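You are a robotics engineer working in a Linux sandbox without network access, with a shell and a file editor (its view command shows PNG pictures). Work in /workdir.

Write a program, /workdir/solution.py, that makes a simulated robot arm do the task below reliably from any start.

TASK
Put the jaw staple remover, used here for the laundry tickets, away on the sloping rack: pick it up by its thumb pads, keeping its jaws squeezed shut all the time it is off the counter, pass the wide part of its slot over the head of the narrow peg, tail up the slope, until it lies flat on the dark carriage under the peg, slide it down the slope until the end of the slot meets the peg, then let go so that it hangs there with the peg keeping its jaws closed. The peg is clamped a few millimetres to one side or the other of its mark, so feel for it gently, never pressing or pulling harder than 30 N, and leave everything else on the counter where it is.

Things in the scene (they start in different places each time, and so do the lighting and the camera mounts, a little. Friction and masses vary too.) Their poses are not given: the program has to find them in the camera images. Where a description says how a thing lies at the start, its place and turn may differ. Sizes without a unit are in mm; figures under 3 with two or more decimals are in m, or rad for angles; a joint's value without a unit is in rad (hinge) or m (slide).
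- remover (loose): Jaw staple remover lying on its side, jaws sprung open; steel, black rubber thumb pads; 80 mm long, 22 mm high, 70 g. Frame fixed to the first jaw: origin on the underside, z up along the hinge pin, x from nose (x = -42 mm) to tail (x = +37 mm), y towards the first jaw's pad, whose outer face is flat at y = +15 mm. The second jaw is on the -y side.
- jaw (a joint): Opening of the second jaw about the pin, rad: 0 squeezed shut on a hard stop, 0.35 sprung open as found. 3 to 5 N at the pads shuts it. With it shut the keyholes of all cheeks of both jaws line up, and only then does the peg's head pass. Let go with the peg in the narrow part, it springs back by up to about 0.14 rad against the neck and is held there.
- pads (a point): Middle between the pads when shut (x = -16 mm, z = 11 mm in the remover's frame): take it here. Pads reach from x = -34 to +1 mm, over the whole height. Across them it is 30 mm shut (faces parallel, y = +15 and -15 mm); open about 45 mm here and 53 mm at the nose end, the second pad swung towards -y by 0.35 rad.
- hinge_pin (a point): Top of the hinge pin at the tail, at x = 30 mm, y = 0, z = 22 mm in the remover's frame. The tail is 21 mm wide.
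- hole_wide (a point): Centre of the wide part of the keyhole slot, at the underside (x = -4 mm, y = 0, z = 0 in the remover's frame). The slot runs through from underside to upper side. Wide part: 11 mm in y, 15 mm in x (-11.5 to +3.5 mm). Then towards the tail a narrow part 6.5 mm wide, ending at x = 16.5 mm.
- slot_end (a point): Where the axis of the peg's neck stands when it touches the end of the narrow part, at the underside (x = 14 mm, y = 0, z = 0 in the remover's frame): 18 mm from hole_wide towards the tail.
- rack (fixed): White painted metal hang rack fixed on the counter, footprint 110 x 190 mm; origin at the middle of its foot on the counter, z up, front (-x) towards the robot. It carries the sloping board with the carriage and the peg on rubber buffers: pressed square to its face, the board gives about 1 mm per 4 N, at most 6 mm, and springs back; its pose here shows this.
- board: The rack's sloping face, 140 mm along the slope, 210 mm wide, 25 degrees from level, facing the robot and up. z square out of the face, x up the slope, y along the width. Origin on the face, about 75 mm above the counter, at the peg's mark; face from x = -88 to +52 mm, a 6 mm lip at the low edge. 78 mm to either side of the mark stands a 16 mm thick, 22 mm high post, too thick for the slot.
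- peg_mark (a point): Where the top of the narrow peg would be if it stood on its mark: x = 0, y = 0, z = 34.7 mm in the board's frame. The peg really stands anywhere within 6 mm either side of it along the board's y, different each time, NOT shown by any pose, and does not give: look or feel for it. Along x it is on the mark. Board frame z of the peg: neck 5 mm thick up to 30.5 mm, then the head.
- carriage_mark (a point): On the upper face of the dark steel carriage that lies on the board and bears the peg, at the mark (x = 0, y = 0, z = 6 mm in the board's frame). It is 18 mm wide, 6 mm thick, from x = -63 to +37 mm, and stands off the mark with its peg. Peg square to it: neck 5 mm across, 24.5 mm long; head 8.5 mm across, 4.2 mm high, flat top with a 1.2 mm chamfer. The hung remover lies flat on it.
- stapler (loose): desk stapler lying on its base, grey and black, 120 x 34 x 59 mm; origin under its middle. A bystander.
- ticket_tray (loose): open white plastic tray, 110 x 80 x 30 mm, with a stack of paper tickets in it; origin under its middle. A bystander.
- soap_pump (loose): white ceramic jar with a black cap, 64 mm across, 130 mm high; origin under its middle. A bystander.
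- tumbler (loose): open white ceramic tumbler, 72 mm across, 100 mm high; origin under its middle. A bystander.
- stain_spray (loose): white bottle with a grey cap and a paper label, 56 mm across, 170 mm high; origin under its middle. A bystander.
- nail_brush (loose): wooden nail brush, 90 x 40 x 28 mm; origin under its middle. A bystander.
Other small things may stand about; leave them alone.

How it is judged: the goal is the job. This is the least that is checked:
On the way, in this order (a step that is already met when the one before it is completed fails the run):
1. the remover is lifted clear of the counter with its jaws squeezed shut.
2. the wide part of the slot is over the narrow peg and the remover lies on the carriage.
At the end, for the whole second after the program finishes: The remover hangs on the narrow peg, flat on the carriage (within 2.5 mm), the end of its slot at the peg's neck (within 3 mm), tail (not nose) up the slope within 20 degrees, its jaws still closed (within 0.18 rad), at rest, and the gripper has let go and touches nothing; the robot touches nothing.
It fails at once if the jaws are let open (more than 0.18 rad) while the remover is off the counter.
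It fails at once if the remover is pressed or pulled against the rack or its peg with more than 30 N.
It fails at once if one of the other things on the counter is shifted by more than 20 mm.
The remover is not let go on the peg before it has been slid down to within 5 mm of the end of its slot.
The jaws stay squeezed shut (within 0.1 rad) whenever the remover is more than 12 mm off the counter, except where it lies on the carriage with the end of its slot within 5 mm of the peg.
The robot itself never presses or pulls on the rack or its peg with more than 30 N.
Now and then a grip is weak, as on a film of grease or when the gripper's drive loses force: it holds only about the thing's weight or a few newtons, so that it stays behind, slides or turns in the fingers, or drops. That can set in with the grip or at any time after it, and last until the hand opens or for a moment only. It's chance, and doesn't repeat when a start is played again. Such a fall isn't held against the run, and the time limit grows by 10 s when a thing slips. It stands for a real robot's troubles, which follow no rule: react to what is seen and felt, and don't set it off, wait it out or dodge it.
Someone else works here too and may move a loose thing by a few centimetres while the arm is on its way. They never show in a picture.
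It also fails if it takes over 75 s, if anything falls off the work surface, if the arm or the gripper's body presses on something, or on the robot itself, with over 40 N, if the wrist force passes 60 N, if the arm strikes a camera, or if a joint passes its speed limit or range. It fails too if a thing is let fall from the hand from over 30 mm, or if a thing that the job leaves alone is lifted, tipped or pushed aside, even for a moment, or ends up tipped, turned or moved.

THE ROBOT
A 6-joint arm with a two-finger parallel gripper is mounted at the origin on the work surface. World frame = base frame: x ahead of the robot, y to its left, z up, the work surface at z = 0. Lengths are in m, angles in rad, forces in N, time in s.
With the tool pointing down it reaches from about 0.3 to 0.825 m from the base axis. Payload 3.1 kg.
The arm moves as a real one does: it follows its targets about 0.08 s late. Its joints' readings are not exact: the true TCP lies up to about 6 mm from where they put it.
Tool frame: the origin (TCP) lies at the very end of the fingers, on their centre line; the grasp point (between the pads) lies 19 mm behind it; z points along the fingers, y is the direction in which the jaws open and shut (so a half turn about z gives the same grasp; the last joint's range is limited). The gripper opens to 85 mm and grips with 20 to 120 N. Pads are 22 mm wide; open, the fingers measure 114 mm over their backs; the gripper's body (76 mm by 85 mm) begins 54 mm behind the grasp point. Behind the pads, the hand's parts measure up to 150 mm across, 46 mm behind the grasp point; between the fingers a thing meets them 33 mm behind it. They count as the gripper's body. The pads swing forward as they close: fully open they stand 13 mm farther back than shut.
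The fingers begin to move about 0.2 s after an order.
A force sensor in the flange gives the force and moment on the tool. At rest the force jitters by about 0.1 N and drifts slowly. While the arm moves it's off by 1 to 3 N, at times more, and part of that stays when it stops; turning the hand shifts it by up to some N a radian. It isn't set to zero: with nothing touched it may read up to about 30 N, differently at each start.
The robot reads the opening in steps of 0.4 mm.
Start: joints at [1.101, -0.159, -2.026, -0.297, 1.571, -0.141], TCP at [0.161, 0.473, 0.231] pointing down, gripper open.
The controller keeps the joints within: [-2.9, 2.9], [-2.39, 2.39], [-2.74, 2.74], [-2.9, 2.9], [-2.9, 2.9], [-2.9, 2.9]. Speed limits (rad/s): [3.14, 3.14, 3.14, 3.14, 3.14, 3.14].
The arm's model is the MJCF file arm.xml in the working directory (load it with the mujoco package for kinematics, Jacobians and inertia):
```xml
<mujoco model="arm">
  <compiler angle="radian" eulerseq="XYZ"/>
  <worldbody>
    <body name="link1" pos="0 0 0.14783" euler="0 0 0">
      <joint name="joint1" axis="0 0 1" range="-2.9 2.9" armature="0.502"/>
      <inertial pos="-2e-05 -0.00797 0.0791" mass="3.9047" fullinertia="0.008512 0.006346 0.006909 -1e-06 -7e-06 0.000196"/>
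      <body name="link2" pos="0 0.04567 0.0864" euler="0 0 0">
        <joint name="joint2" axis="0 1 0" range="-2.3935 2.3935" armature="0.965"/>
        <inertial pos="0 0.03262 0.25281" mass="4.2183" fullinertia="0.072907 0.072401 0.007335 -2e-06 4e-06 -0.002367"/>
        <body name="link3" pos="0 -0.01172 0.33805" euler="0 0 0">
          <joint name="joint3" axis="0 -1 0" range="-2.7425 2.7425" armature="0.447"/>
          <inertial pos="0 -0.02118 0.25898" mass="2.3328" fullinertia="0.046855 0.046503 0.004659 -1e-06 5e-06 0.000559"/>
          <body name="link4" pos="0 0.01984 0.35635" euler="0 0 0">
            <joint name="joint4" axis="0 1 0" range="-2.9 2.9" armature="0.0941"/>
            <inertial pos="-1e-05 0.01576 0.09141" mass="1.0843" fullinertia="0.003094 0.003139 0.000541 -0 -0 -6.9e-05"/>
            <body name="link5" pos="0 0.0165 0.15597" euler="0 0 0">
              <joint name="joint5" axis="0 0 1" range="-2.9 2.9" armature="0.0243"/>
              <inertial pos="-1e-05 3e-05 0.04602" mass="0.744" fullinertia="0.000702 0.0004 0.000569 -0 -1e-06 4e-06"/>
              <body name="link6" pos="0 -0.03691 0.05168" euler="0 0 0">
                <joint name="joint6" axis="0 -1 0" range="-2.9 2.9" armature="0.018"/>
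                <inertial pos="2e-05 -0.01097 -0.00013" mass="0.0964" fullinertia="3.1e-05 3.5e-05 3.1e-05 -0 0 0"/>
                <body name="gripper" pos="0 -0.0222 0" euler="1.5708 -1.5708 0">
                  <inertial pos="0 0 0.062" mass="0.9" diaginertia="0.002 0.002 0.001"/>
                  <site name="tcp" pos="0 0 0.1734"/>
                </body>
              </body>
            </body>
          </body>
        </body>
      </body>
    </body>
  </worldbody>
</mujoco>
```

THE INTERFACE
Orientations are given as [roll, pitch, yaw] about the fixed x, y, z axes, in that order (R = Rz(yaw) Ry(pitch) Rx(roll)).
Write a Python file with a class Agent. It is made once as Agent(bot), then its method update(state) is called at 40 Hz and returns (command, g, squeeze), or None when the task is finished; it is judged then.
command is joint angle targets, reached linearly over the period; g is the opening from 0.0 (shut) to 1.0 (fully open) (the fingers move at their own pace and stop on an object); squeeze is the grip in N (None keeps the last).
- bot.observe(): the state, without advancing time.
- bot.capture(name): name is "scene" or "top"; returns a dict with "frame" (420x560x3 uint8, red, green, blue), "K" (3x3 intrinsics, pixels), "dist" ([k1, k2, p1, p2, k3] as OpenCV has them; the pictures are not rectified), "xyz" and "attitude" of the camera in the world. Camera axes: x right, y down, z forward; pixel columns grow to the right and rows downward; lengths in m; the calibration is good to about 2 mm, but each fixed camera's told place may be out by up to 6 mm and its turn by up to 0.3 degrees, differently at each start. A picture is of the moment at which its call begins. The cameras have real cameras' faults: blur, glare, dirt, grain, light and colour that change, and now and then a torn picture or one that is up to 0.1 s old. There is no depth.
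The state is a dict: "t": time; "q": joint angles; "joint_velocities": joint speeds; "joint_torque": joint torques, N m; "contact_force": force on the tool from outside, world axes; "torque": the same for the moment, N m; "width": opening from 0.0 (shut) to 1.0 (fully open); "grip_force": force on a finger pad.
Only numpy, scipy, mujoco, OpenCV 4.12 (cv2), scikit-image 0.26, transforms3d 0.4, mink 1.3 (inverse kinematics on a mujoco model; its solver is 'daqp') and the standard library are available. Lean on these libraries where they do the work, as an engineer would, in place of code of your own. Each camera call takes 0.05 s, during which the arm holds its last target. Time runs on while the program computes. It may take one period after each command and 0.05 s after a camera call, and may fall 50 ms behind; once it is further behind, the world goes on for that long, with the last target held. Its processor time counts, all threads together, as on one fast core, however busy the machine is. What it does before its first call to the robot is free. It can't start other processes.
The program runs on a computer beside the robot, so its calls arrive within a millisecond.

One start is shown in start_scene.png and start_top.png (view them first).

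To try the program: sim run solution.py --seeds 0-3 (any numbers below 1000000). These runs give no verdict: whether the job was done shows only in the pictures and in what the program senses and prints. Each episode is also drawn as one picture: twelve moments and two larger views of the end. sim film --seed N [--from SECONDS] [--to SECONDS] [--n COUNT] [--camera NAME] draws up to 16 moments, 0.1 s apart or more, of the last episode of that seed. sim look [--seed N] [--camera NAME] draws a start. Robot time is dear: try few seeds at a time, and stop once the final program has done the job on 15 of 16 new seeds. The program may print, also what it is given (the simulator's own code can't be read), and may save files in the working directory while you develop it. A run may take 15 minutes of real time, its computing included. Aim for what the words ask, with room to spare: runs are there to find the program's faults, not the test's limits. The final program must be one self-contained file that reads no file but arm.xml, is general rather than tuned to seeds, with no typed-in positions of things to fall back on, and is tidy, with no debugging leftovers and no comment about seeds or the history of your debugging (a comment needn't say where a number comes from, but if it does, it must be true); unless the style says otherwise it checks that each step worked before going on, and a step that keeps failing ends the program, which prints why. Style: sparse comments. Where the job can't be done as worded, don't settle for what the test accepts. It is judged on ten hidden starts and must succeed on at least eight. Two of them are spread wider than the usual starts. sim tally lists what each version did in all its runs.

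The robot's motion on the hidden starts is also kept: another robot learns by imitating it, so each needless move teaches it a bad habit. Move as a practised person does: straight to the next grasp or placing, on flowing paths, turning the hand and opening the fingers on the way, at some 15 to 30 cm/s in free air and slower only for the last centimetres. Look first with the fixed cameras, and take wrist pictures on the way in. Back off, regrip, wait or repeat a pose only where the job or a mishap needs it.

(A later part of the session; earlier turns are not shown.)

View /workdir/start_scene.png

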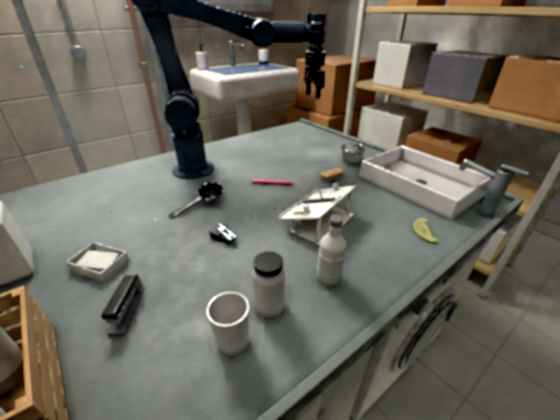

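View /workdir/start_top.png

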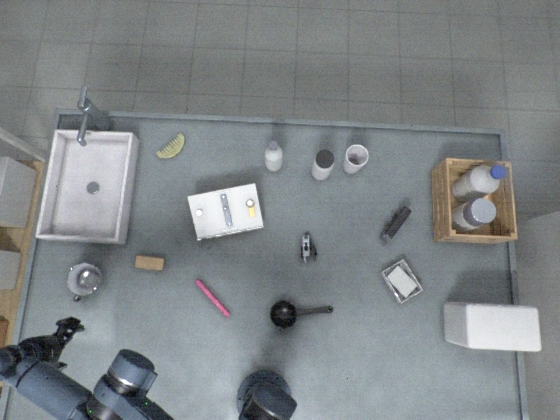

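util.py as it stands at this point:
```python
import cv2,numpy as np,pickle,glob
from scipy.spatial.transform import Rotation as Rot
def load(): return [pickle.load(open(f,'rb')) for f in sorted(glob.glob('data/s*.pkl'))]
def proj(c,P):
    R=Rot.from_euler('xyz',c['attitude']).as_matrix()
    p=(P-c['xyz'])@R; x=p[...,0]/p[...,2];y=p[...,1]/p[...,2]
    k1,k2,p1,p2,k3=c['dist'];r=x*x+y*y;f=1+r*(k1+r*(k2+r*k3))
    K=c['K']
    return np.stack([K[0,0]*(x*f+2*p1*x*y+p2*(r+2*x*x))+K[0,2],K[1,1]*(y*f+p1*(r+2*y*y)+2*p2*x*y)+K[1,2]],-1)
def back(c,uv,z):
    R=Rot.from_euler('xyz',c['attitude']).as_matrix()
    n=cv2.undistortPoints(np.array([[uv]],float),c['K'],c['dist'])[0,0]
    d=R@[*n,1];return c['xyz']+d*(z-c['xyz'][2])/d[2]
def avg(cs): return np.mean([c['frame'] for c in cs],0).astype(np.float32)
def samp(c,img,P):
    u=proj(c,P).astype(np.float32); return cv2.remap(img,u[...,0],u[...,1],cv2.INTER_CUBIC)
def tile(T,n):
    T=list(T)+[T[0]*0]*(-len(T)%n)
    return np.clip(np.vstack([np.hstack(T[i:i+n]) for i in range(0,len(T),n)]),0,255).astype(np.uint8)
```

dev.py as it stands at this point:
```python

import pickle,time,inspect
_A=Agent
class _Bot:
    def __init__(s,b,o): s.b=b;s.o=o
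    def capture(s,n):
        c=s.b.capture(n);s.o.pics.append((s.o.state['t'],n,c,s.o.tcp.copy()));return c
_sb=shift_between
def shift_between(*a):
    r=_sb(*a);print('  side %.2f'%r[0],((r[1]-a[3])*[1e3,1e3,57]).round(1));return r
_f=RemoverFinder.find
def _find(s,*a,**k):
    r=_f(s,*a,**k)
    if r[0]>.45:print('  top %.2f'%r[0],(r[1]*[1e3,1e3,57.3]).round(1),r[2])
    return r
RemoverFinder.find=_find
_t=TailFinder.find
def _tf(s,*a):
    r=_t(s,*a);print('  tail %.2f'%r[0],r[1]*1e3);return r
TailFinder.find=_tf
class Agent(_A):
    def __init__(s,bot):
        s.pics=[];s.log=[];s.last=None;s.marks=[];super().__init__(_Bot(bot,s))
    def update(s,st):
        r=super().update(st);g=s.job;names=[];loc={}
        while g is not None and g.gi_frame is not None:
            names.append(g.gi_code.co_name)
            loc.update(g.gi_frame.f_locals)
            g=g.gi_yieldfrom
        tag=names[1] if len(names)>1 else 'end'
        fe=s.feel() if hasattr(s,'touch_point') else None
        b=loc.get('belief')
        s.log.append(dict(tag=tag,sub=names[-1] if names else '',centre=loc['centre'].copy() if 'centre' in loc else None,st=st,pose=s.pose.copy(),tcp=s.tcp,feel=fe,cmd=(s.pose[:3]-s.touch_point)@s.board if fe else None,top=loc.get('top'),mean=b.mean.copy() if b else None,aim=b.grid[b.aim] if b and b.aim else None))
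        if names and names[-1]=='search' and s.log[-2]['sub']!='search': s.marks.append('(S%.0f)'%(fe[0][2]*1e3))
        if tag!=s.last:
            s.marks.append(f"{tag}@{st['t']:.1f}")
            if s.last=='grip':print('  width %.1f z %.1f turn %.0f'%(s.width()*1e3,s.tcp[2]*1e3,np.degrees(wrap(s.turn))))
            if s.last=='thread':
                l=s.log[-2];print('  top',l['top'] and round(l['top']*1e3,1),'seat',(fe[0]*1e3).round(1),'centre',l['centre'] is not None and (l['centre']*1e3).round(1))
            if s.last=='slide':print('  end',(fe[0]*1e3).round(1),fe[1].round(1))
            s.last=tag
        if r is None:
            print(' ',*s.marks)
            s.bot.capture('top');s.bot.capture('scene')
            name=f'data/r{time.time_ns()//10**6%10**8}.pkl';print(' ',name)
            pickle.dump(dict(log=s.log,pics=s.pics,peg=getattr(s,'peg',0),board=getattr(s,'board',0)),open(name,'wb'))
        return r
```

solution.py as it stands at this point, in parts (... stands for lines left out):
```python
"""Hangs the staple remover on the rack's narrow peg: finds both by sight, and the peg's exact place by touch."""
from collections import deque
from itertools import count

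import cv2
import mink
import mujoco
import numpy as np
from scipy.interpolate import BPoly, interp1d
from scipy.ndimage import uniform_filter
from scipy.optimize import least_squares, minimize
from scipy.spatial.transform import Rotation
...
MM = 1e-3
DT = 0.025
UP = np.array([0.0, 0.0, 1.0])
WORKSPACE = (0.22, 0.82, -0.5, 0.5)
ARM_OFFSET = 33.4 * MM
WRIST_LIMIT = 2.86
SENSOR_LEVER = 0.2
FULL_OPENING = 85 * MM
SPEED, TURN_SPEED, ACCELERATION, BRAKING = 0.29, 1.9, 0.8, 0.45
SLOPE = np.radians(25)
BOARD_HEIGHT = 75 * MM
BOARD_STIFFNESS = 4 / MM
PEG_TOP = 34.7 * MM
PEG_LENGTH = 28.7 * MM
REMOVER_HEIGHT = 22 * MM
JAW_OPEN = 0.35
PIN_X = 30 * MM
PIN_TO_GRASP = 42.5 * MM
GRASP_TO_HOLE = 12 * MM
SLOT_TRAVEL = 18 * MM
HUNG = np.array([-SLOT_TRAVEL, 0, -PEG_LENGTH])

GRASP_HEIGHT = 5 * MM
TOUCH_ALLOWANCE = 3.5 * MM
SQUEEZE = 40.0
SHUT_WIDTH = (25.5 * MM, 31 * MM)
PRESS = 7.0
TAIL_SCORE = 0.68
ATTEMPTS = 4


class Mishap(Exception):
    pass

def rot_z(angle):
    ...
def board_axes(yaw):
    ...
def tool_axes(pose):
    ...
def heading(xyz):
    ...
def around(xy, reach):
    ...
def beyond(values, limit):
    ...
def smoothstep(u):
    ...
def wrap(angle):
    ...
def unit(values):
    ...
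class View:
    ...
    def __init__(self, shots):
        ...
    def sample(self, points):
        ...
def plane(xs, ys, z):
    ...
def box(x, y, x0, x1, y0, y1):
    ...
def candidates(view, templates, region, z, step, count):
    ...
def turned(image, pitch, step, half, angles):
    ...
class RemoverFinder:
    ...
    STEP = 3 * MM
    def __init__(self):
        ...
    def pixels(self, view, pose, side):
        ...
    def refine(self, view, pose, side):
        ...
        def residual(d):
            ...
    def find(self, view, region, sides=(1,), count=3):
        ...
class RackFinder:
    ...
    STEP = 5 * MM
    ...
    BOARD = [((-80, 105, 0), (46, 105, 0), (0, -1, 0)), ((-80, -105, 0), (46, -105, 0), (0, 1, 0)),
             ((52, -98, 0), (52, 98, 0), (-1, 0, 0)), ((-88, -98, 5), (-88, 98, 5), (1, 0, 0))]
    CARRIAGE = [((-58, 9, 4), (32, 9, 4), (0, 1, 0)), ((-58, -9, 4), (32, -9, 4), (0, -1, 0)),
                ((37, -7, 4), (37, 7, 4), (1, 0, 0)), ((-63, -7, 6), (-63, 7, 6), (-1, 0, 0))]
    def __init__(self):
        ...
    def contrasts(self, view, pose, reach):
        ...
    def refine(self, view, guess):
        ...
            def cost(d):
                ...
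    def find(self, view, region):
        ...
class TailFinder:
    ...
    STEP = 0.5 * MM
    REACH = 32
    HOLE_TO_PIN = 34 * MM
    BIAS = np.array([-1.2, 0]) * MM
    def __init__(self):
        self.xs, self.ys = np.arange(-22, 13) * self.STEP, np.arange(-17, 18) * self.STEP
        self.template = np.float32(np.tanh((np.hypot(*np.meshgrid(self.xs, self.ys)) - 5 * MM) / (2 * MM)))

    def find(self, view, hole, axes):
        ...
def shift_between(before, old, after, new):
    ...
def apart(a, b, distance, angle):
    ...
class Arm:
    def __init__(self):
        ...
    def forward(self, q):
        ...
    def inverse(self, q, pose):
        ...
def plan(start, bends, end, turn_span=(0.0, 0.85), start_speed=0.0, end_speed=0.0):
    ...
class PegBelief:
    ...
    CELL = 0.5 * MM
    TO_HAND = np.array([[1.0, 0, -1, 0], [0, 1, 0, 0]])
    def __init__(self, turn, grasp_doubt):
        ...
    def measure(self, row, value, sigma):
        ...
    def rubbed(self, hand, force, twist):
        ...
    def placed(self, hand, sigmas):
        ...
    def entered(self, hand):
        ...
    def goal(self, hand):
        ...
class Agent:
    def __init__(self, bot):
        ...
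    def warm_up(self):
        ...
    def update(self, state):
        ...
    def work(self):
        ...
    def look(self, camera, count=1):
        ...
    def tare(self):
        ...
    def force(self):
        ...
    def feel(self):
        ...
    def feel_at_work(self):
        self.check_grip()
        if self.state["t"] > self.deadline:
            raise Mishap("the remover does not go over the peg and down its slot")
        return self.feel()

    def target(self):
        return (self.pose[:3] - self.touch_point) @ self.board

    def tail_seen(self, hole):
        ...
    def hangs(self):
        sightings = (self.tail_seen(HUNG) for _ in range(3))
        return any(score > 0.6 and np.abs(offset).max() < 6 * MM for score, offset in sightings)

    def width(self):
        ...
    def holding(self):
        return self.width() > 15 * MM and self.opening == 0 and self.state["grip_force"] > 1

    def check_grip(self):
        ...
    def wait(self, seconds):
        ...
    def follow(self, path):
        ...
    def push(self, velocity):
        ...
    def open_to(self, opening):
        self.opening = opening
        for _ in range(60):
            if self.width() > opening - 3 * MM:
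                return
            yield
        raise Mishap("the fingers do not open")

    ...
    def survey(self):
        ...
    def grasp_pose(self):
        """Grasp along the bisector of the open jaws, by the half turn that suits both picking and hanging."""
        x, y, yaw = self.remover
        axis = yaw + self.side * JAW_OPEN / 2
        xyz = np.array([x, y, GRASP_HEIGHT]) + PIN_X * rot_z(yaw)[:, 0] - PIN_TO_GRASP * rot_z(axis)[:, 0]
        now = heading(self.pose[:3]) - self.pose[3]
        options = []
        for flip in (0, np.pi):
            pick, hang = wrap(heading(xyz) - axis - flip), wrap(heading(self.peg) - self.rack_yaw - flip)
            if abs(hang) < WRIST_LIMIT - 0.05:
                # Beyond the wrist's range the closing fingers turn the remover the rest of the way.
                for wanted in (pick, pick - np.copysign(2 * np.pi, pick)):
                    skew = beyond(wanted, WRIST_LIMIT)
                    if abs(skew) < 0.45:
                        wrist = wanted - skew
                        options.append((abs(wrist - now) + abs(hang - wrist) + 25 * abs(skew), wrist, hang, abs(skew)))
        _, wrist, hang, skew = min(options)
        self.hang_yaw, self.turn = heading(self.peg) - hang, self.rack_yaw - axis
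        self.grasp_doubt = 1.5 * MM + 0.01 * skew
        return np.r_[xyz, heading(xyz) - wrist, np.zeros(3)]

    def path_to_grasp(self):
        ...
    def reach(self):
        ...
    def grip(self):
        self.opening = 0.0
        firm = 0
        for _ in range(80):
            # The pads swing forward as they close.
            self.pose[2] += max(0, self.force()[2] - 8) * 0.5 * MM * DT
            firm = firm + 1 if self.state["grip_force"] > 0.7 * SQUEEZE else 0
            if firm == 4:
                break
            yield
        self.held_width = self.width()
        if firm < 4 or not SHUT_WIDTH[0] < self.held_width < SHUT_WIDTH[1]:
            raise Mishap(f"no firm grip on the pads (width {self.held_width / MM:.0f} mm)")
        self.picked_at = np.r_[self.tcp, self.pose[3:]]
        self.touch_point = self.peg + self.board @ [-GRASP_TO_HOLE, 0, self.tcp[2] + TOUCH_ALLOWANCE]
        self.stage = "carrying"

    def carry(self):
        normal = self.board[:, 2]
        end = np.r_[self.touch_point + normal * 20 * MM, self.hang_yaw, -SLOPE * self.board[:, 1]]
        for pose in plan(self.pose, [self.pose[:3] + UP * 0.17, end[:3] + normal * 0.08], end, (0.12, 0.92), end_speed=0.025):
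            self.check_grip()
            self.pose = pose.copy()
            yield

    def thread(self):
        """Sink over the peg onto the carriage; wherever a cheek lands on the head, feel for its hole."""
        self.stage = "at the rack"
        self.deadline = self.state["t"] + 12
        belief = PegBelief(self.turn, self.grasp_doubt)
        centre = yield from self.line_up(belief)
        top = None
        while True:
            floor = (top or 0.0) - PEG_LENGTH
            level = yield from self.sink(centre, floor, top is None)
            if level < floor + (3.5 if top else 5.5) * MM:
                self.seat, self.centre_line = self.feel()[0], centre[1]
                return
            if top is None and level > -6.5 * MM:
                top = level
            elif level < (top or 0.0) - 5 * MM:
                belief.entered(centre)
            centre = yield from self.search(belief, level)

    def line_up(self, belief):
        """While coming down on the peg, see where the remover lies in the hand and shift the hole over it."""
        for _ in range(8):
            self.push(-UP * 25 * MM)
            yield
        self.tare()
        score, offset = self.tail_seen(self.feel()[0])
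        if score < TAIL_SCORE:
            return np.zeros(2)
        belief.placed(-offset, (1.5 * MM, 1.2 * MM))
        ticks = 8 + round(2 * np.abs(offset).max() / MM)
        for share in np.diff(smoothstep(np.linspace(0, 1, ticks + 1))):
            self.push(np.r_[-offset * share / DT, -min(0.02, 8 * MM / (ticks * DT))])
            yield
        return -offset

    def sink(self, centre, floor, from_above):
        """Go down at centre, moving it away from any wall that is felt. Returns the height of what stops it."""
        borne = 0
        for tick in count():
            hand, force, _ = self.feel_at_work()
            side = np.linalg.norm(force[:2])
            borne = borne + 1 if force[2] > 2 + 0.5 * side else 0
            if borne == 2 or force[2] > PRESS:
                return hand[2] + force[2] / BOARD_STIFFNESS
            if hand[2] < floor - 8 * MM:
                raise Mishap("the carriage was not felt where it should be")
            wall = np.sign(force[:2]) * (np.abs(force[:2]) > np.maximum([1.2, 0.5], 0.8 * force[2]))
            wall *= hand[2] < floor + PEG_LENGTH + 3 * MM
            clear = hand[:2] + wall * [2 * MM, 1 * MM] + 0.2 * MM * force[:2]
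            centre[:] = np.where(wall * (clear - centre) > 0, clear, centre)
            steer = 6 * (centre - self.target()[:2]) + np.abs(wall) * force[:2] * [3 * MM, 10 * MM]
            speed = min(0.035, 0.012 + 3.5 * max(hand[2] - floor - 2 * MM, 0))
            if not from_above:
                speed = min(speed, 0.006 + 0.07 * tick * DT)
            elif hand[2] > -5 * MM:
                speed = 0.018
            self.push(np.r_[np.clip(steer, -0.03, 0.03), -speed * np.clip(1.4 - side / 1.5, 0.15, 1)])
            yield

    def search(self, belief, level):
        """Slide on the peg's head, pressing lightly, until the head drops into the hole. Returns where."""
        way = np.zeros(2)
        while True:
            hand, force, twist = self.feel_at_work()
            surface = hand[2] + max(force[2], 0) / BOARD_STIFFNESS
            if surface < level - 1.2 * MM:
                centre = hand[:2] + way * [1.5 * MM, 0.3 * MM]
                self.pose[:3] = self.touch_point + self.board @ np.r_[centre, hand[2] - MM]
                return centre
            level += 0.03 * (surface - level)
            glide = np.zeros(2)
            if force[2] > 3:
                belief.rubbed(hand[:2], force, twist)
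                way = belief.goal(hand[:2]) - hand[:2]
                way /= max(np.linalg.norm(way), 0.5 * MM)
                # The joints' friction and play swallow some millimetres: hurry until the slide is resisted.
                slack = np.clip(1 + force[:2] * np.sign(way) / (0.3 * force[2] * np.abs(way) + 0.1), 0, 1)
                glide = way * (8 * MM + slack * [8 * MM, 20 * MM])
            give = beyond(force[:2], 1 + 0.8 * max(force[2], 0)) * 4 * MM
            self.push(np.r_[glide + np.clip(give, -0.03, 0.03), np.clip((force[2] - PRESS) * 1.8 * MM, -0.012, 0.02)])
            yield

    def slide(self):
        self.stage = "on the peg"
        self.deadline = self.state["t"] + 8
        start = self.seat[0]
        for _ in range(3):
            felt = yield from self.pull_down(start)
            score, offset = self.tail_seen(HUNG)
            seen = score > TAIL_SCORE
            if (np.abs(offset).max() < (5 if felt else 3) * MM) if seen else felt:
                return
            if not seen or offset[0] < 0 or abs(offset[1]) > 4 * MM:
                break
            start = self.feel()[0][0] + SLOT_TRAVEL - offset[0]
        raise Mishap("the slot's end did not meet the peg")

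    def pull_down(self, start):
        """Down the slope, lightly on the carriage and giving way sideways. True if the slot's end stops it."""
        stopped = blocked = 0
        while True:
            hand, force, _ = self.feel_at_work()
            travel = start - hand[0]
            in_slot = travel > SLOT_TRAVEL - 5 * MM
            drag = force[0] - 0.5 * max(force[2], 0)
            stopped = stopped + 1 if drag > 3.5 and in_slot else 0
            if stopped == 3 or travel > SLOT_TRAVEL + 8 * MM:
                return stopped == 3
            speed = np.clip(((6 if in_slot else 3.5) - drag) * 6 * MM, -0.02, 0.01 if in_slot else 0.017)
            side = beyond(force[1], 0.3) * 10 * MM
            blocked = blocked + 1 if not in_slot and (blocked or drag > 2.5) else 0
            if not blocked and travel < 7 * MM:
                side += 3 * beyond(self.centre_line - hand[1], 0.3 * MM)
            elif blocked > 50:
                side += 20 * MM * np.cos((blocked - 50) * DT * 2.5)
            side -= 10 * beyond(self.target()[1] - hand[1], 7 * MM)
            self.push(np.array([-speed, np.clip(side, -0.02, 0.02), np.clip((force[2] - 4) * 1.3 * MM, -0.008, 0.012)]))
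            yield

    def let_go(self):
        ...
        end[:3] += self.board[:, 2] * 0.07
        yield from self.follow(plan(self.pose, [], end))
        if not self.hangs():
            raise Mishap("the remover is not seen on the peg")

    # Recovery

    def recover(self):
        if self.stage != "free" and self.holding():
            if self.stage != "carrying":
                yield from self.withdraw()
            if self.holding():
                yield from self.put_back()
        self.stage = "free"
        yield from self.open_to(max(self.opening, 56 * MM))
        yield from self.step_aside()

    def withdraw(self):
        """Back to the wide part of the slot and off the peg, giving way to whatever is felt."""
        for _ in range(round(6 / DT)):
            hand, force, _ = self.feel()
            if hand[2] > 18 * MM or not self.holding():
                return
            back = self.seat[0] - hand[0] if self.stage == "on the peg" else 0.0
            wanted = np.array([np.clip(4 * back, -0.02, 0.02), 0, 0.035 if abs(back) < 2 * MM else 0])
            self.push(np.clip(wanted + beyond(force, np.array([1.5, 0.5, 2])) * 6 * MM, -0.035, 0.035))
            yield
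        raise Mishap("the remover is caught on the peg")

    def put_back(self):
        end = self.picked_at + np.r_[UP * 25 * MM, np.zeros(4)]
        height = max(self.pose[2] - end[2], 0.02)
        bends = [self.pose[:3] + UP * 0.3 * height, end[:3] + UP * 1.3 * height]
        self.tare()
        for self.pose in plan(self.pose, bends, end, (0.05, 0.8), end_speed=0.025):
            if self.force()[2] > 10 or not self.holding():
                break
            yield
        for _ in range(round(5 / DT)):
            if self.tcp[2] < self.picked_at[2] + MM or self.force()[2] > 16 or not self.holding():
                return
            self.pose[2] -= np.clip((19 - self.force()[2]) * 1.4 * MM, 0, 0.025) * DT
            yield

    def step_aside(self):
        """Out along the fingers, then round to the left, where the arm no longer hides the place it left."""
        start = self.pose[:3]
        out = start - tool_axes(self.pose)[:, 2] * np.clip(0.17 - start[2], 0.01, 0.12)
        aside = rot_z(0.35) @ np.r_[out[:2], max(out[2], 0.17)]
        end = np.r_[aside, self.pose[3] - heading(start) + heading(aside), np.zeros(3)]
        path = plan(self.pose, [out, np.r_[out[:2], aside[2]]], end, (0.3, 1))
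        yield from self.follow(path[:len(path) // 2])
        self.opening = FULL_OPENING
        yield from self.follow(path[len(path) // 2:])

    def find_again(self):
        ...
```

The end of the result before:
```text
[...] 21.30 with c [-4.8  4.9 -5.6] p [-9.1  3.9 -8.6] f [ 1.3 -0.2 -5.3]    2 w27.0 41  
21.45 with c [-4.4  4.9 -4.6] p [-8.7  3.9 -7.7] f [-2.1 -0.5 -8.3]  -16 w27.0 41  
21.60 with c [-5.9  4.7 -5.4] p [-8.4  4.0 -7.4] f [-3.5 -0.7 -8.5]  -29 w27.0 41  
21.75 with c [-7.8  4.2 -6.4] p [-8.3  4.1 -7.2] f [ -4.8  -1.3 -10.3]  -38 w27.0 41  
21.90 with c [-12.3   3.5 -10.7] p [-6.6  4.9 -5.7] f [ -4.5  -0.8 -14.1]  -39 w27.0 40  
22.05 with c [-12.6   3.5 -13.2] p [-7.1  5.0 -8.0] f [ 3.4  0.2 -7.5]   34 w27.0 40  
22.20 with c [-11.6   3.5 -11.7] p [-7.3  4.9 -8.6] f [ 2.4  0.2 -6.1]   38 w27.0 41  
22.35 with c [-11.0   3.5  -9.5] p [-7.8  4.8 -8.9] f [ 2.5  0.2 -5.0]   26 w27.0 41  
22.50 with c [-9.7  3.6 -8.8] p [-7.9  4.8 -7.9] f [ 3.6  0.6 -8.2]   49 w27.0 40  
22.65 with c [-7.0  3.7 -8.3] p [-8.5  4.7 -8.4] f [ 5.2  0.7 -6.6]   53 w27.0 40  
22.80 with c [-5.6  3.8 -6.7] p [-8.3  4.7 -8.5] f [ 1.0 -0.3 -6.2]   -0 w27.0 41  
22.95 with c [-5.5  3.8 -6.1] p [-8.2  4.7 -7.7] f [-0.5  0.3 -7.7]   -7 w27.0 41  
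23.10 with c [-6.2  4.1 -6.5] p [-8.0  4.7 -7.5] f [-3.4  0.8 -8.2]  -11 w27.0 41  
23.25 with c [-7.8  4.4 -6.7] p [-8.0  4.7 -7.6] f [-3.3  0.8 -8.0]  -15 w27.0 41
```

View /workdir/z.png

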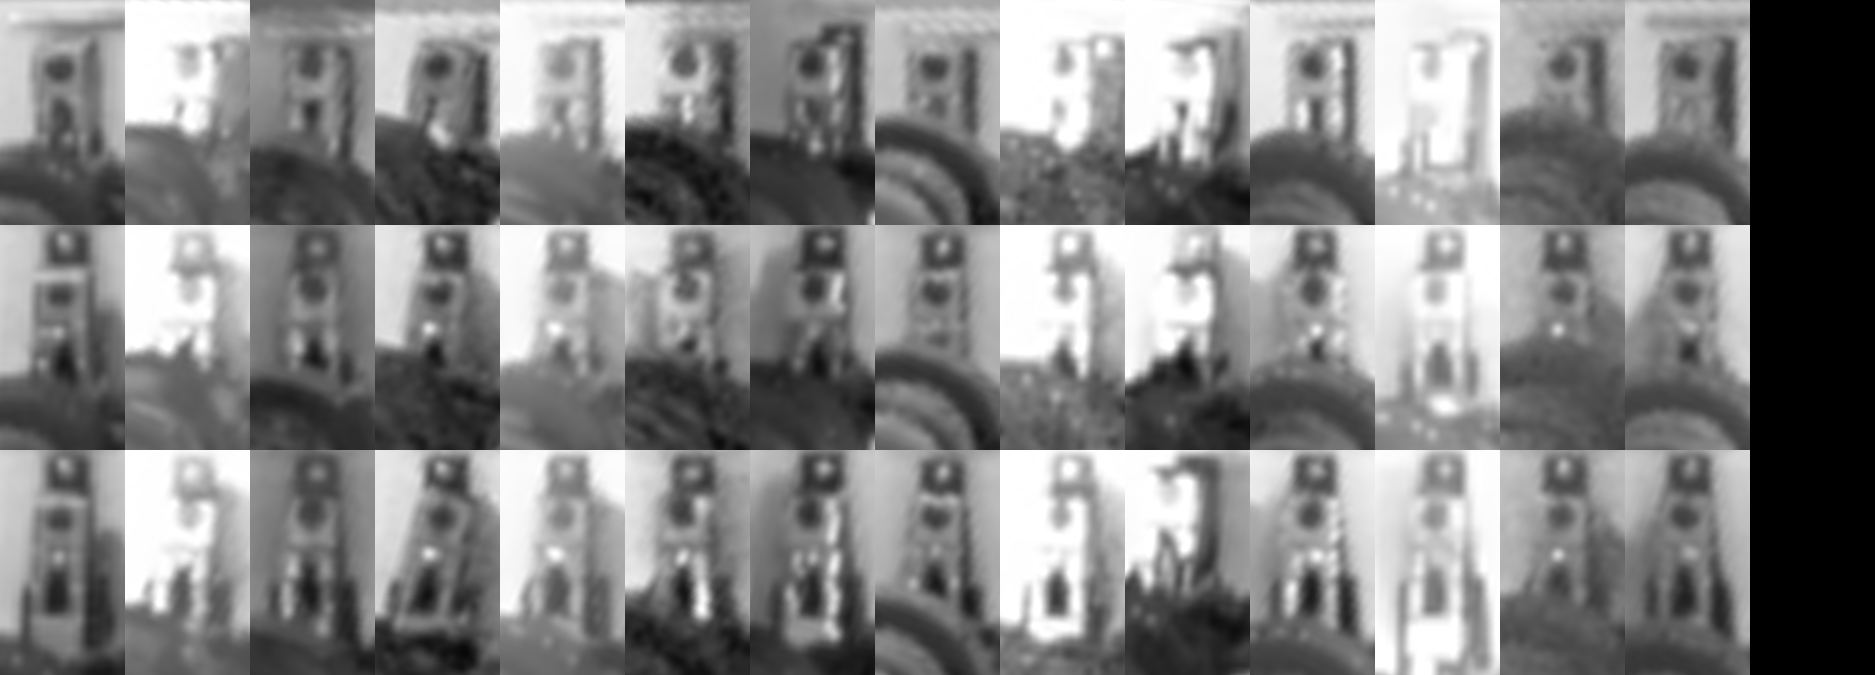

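```bash
cd /workdir; cat > t3.py <<'E'
from util import *
from solution import *
S=[]
for f in sorted(glob.glob('data/r*.pkl'))[4:]:
    d=pickle.load(open(f,'rb'));B=d['board'];L=d['log']
    tp=[l for l in L if l['tag']=='thread']
    if not tp: continue
    P=[p for p in d['pics'] if p[1]=='top' and p[0]>tp[0]['st']['t']]
    sl=[l for l in L if l['tag']=='slide' and l['st']['t']<=P[1][0]][-1]['feel'][0]
    for k in range(3):
        if k==2 and '23506694' in f: continue
        p=P[k];h=HUNG
        if k==0: h=[l for l in L if l['st']['t']==p[0]][0]['feel'][0]-[sl[0]+.0186,sl[1],0]
        S.append((k,View([p[2]]),d['peg']+B@h,B))
N=[]
for f in sorted(glob.glob('data/r*.pkl'))[4:]:
    d=pickle.load(open(f,'rb'));N.append((View([d['pics'][0][2]]),d['peg']+d['board']@HUNG,d['board']))
for tone in (None,275,262):
 for x0,x1,yy in ((-22,13,17),(-22,9,17),(-20,6,17),(-20,9,19)):
  xs,ys=np.arange(x0,x1)*.5e-3,np.arange(-yy,yy+1)*.5e-3
  T=np.float32(np.tanh((np.hypot(*np.meshgrid(xs,ys))-5e-3)/2e-3))
  def run(v,h,B):
    X,Y=(t[0]+np.arange(-32,len(t)+32)*.5e-3 for t in(xs,ys))
    im=v.sample(plane(X+.034,Y,.022)@B.T+h)
    if tone: im=-np.log(tone-np.minimum(im,255))
    r=cv2.matchTemplate(im,T,cv2.TM_CCOEFF_NORMED);_,s,_,p=cv2.minMaxLoc(r);cv2.circle(r,p,9,-1,-1)
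    return s,*((np.array(p)-32)*.5),r.max()
  R=np.array([run(*s[1:]) for s in S]);k=np.array([s[0] for s in S]);n=np.array([run(*x) for x in N])
  print(tone,x0,x1,yy,'low',np.sort(R[:,0])[:4].round(2),'2nd',np.sort(R[:,3])[-3:].round(2),'margin %.2f'%(R[:,0]-R[:,3]).min(),'hover',R[k==0,1:3].mean(0).round(1),R[k==0,1:3].std(0).round(1),'end',R[k==1,1:3].mean(0).round(1),R[k==1,1:3].std(0).round(1),'max',abs(R[:,1:3]).max(),'empty %.2f'%n[:,0].max())
E
python t3.py
```

```text
None -22 13 17 low [0.68 0.73 0.76 0.79] 2nd [0.72 0.76 0.76] margin 0.00 hover [0.  0.4] [2.  0.8] end [-0.4 -0.2] [2.6 0.6] max 8.0 empty 0.65
None -22 9 17 low [0.87 0.88 0.89 0.89] 2nd [0.76 0.77 0.79] margin 0.13 hover [-0.7  0.3] [0.7 0.8] end [-0.8 -0.2] [0.9 0.6] max 2.5 empty 0.67
None -20 6 17 low [0.9  0.9  0.91 0.91] 2nd [0.79 0.79 0.81] margin 0.15 hover [-0.8  0.4] [0.6 0.9] end [-0.8 -0.2] [0.7 0.6] max 2.5 empty 0.69
None -20 9 19 low [0.84 0.85 0.86 0.86] 2nd [0.73 0.73 0.77] margin 0.14 hover [-0.8  0.5] [0.7 0.7] end [-0.9 -0. ] [0.9 0.5] max 2.5 empty 0.70
275 -22 13 17 low [0.76 0.77 0.78 0.79] 2nd [0.71 0.74 0.74] margin 0.07 hover [-0.8  0.3] [0.9 0.8] end [-1.1 -0.1] [1.1 0.6] max 3.5 empty 0.62
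275 -22 9 17 low [0.79 0.85 0.85 0.86] 2nd [0.74 0.74 0.75] margin 0.16 hover [-0.6  0.3] [0.7 0.7] end [-0.9 -0.1] [0.8 0.6] max 3.0 empty 0.64
275 -20 6 17 low [0.83 0.85 0.87 0.87] 2nd [0.75 0.78 0.79] margin 0.18 hover [-0.8  0.3] [0.5 0.7] end [-0.9 -0.1] [0.7 0.6] max 2.5 empty 0.67
275 -20 9 19 low [0.77 0.77 0.78 0.8 ] 2nd [0.71 0.71 0.76] margin 0.16 hover [-0.9  0.6] [0.7 0.7] end [-1.   0.1] [0.8 0.6] max 2.5 empty 0.67
262 -22 13 17 low [0.76 0.79 0.79 0.79] 2nd [0.71 0.73 0.73] margin 0.13 hover [-0.8  0.3] [0.8 0.8] end [-1.  -0.1] [1.1 0.6] max 3.5 empty 0.62
262 -22 9 17 low [0.77 0.84 0.85 0.86] 2nd [0.72 0.74 0.74] margin 0.15 hover [-0.7  0.3] [0.6 0.7] end [-0.9 -0.1] [0.8 0.6] max 3.0 empty 0.64
262 -20 6 17 low [0.81 0.84 0.86 0.87] 2nd [0.75 0.75 0.77] margin 0.17 hover [-0.9  0.3] [0.5 0.7] end [-0.9 -0.1] [0.7 0.6] max 2.5 empty 0.66
262 -20 9 19 low [0.72 0.76 0.77 0.79] 2nd [0.7  0.71 0.73] margin 0.12 hover [-0.9  0.5] [0.7 0.8] end [-1.   0.1] [0.8 0.6] max 3.0 empty 0.66
```

```bash
cd /workdir; python - <<'E'
def rep(a,b):
    global s
    assert a in s,a
    s=s.replace(a,b)
s=open('p1b.py').read()
rep("np.arange(-22, 13)","np.arange(-20, 6)");rep("[-1.2, 0]","[-0.8, 0]")
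rep("        self.xs, self.ys =","        # The template stops short of the tail's end, where the background would pull at it.\n        self.xs, self.ys =")
open('p1b.py','w').write(s)
s=open('p1.py').read()
rep("TAIL_SCORE = 0.68","TAIL_SCORE = 0.83");rep("import count","import count, cycle")
open('p1.py','w').write(s)
s=open('p2.py').read()
rep("score > 0.6 and np.abs","score > 0.72 and np.abs")
rep(''' and self.opening == 0 and self.state["grip_force"] > 1''',' and self.opening == 0')
rep("for _ in range(80):","for _ in range(60):")
rep('''            self.check_grip()
            self.pose = pose.copy()
            yield
''','''            self.check_grip()
            if np.linalg.norm(pose[:3] - end[:3]) > 0.06:
                self.tare()
            elif np.linalg.norm(self.force()) > 11:
                raise Mishap("the remover hangs low in the fingers and met the rack")
            self.pose = pose.copy()
            yield
''')
a=s.index('    def thread');b=s.index('    def sink')
s=s[:a]+'''    def thread(self):
        """Sink over the peg onto the carriage; wherever a cheek lands on the head, feel for its hole."""
        self.stage = "at the rack"
        self.deadline = self.state["t"] + 12
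        self.centre = np.zeros(2)
        belief = PegBelief(self.turn, self.grasp_doubt)
        yield from self.line_up(belief)
        top = None
        while True:
            floor = (top or 0.0) - PEG_LENGTH
            level = yield from self.sink(floor, top is None)
            if level is None:
                score, offset = self.tail_seen(-UP * PEG_LENGTH)
                if score < TAIL_SCORE or np.any(np.abs(offset) > [5 * MM, 3 * MM]):
                    raise Mishap("the carriage was not felt where it should be")
                return
            if level < floor + (3.5 if top else 5) * MM:
                return
            if level > 8 * MM:
                raise Mishap("the remover hangs low in the fingers")
            if top is None and level > -8 * MM:
                top = level
            elif level < (top or 0.0) - 5 * MM:
                belief.entered(self.centre)
            yield from self.search(belief, level)

    def line_up(self, belief):
        """While coming down on the peg, see where the remover lies in the hand and shift the hole over it."""
        for _ in range(8):
            self.push(-UP * 25 * MM)
            yield
        self.tare()
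        for _ in range(2):
            score, offset = self.tail_seen(self.feel()[0])
            if score > TAIL_SCORE:
                break
        else:
            return
        self.centre = -offset
        belief.placed(self.centre, (1.5 * MM, 1.2 * MM))
        ticks = 8 + round(2 * np.abs(offset).max() / MM)
        for share in np.diff(smoothstep(np.linspace(0, 1, ticks + 1))):
            if np.linalg.norm(self.feel_at_work()[1]) > PRESS:
                return
            self.push(np.r_[self.centre * share / DT, -min(0.02, 8 * MM / (ticks * DT))])
            yield

'''+s[b:]
rep('''    def sink(self, centre, floor, from_above):
        """Go down at centre, moving it away from any wall that is felt. Returns the height of what stops it."""''','''    def sink(self, floor, from_above):
        """Go down, steering clear of any wall that is felt. Returns the height of what stops it, if anything."""''')
rep('''            if hand[2] < floor - 8 * MM:
                raise Mishap("the carriage was not felt where it should be")
''','''            if hand[2] < floor - (10 if from_above else 6) * MM:
                return None
''')
rep('''            centre[:] = np.where(wall * (clear - centre) > 0, clear, centre)
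            steer = 6 * (centre -''','''            self.centre = np.where(wall * (clear - self.centre) > 0, clear, self.centre)
            steer = 6 * (self.centre -''')
rep("into the hole. Returns where.","into the hole.")
rep('''                centre = hand[:2] + way * [1.5 * MM, 0.3 * MM]
                self.pose[:3] = self.touch_point + self.board @ np.r_[centre, hand[2] - MM]
                return centre
''','''                self.centre = hand[:2] + way * [2 * MM, 0.3 * MM]
                self.pose[:3] = self.touch_point + self.board @ np.r_[self.centre, hand[2] - MM]
                return
''')
rep('''        self.stage = "on the peg"
        self.deadline = self.state["t"] + 8
        start = self.seat[0]
''','''        self.deadline = self.state["t"] + 9
        start = self.feel()[0][0]
''')
rep("self.centre_line - hand[1]","self.centre[1] - hand[1]")
rep("SLOT_TRAVEL - 5 * MM","SLOT_TRAVEL - 5.7 * MM")
rep('''            drag = force[0] - 0.5''','''            if in_slot:
                self.centre[1] = hand[1]
            drag = force[0] - 0.5''')
a=s.index('    def recover');b=s.index('    def put_back')
s=s[:a]+'''    def recover(self):
        if self.stage == "at the rack":
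            yield from self.withdraw()
        if self.stage != "free" and self.holding():
            yield from self.put_back()
        self.stage = "free"
        if self.width() > 15 * MM:
            yield from self.open_to(FULL_OPENING)
        yield from self.step_aside()

    def withdraw(self):
        """Back to the wide part of the slot and off the peg; when the head catches, try a little to one side."""
        shifts = cycle(np.array([(0, 0), (0, -1.5), (0, 1.5), (3, 0), (-3, 0), (2, -3), (2, 3), (-2, -3), (-2, 3)]) * MM)
        place, height, pause = self.centre + next(shifts), self.target()[2] + 1.5 * MM, 0
        for _ in range(round(20 / DT)):
            hand, force, _ = self.feel()
            if hand[2] > 16 * MM or not self.holding():
                return
            if force[2] < -4 and not pause:
                place, height, pause = self.centre + next(shifts), hand[2] - 2.5 * MM, 24
            elif pause:
                pause -= 1
            elif np.abs(place - self.target()[:2]).max() < 3 * MM:
                height += (22 if hand[2] < 3 * MM else 60) * MM * DT
            pull = np.clip((np.r_[place, height] - self.target()) * [6, 6, 15], [-0.02, -0.02, -0.06], [0.02, 0.02, 0.06])
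            self.push(pull + np.r_[beyond(force[:2], np.array([2.5, 1])) * 5 * MM, 0])
            yield
        raise Mishap("the remover is caught on the peg")

'''+s[b:]
a=s.index('    def put_back');b=s.index('    def step_aside')
s=s[:a]+'''    def put_back(self):
        """Set the remover down where it was taken, moving nose first so that a drooping tail is levelled."""
        end = self.picked_at + np.r_[UP * 30 * MM + self.tail_way * 20 * MM, np.zeros(4)]
        height = max(self.pose[2] - end[2], 0.02)
        bends = [self.pose[:3] + UP * 0.3 * height, end[:3] + UP * 1.3 * height + self.tail_way * 20 * MM]
        for pose in plan(self.pose, bends, end, (0.05, 0.8), end_speed=0.025):
            if pose[2] > end[2] + 0.05:
                self.tare()
            if self.force()[2] > 10 or not self.holding():
                break
            self.pose = pose.copy()
            yield
        for _ in range(round(5 / DT)):
            way = self.picked_at[:3] - UP * 3 * MM - self.pose[:3]
            if self.tcp[2] < self.picked_at[2] + 0.5 * MM or self.force()[2] > 18 or not self.holding():
                return
            self.pose[:3] += way / max(np.linalg.norm(way), MM) * np.clip((21 - self.force()[2]) * 1.4 * MM, 0, 0.03) * DT
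            yield

'''+s[b:]
rep("        self.grasp_doubt = 1.5","        self.tail_way = rot_z(axis)[:, 0]\n        self.grasp_doubt = 1.5")
open('p2.py','w').write(s)
s=open('dev.py').read()
rep("centre=loc['centre'].copy() if 'centre' in loc else None","centre=s.centre.copy() if hasattr(s,'centre') else None")
open('dev.py','w').write(s)
E
cat > f1.py <<'E'
_B=Agent
class Agent(_B):
    n=0
    def let_go(s):
        s.n+=1
        if s.n==1: raise Mishap('injected')
        yield from super().let_go()
E
cat > f2.py <<'E'
_B=Agent
class Agent(_B):
    def tail_seen(s,h):
        r=super().tail_seen(h)
        return r if h is HUNG else (0,r[1])
E
cat > f3.py <<'E'
_B=Agent
class Agent(_B):
    n=0
    def update(s,st):
        r=super().update(st)
        if r and s.last=='carry' and s.n<14 and (s.n or s.tcp[2]>.012):
            s.n+=1
            return r[0],.55,r[2]
        return r
    def check_grip(s):
        if not 0<s.n<14 and not (s.n==14 and s.width()>.032): super().check_grip()
        elif s.n==14 and not s.holding(): super().check_grip()
        if s.n==14 and s.width()<.031: 
            pass
E
cat > b.sh <<'E'
cat p1.py p1b.py p2.py > solution.py; cat solution.py dev.py $2 > d.py; sim run d.py --seeds $1 | grep -v -e printed: | sed 's/peaks (forces.*limit)//'
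E
sh b.sh 10-11 f1.py; sh b.sh 1-2 f2.py; sh b.sh 14 f2.py
```

```text
seed 10: ran (31.83 s, 0.36 s of it while the program computed)
  : {'wrist_N': 14.36, 'joint_speed': 0.32}
      top 0.89 [511.9 -62.4 329.2] 1
      top 0.86 [512.1 -62.6 329.1] 1
      side 0.98 [0. 0. 0.]
      width 27.0 z 6.5 turn 27
      tail 0.95 [ 3.3 -1.5]
      top None seat [ -3.1   1.5 -31.7] centre [-3.3  1.5]
      tail 0.93 [-0.2  0. ]
    10.4 s: injected.
      end [-21.6   1.2 -31.7] [7.4 1.3 2.8]
    Stopping: the remover is caught on the peg.
      reach@0.0 grip@3.8 carry@4.5 thread@6.3 slide@8.8 recover@10.4 end@30.4
      data/r23803101.pkl
seed 11: ran (32.46 s, 0.43 s of it while the program computed)
  : {'wrist_N': 15.35, 'joint_speed': 0.31}
      top 0.93 [ 508.5 -169.1   -3.5] 1
      top 0.93 [ 508.4 -169.2   -3.5] 1
      side 0.99 [0. 0. 0.]
      width 26.6 z 6.3 turn -3
      tail 0.97 [3.3 3. ]
      top -5.8 seat [ -5.    0.1 -34.6] centre [-5.  -0.3]
      tail 0.94 [0.3 0.5]
    11.0 s: injected.
      end [-22.   -1.2 -34.4] [7.6 0.8 2.4]
    Stopping: the remover is caught on the peg.
      reach@0.0 grip@4.2 carry@4.9 thread@7.0 (S-7) slide@9.7 recover@11.0 end@31.1
      data/r23803942.pkl
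seed 10 drawn, picture: /workdir/pics/film_47_10.png
seed 11 drawn, picture: /workdir/pics/film_47_11.png
2 run
seed 1: ran (14.97 s, 0.47 s of it while the program computed)
  : {'wrist_N': 11.41, 'joint_speed': 0.32}
      top 0.85 [ 493.8 -157.3   32.8] 1
      top 0.86 [ 493.7 -157.4   32.8] 1
      side 0.97 [0. 0. 0.]
      width 27.4 z 6.6 turn -23
      tail 0.97 [-0.2  6.5]
      tail 0.96 [1.3 6. ]
      top -3.2 seat [  2.5  -7.8 -32.8] centre [ 2.3 -7.7]
      tail 0.98 [ 0.3 -1.5]
      end [-18.3  -7.8 -33.2] [ 8.8 -0.3  5. ]
      tail 0.94 [ 0.3 -0.5]
    The remover hangs on the peg.
      reach@0.0 grip@4.3 carry@4.9 thread@7.3 (S-4) slide@10.6 let_go@12.4 end@13.5
      data/r23851838.pkl
seed 2: ran (17.17 s, 0.33 s of it while the program computed)
  : {'wrist_N': 11.35, 'joint_speed': 0.29}; upsets: ['remover was moved 19 mm at 2.7 s']
      top 0.83 [559.8  22.8 292.9] 1
      top 0.83 [559.7  23.  293. ] 1
      side 0.96 [ 17.5 -10.    0. ]
      width 27.8 z 7.1 turn 68
      tail 0.98 [ 4.8 -3. ]
      tail 0.97 [ 5.3 -3. ]
      top 0.5 seat [ -4.    1.3 -28.7] centre [-3.8  0.2]
      tail 0.95 [-0.7 -1.5]
      end [-24.   1. -28.] [5.5 1.4 1.3]
      tail 0.96 [-0.7  0. ]
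    The remover hangs on the peg.
      reach@0.0 grip@3.8 carry@4.4 thread@6.3 (S-1) slide@9.4 let_go@14.6 end@15.7
      data/r23862663.pkl
seed 1 drawn, picture: /workdir/pics/film_49_1.png
seed 2 drawn, picture: /workdir/pics/film_49_2.png
2 run
seed 14: ran (16.67 s, 0.15 s of it while the program computed)
  : {'wrist_N': 12.49, 'joint_speed': 0.3}
      top 0.80 [ 488.6 -211.7   30.3] 1
      top 0.81 [ 488.5 -211.7   30. ] 1
      side 0.99 [0. 0. 0.]
      width 27.0 z 7.0 turn -20
      tail 0.99 [1.3 6. ]
      tail 0.99 [1.8 6. ]
      top -2.4 seat [ -0.8  -5.2 -32.2] centre [-0.9 -5.3]
      tail 0.98 [-0.2 -0.5]
      end [-20.3  -6.2 -32. ] [8.2 0.  2.6]
      tail 0.98 [-0.2  1. ]
    The remover hangs on the peg.
      reach@0.0 grip@4.1 carry@4.8 thread@7.0 (S-3) slide@10.2 let_go@14.1 end@15.2
      data/r23908349.pkl
seed 14 drawn, picture: /workdir/pics/film_50_14.png
1 run
```

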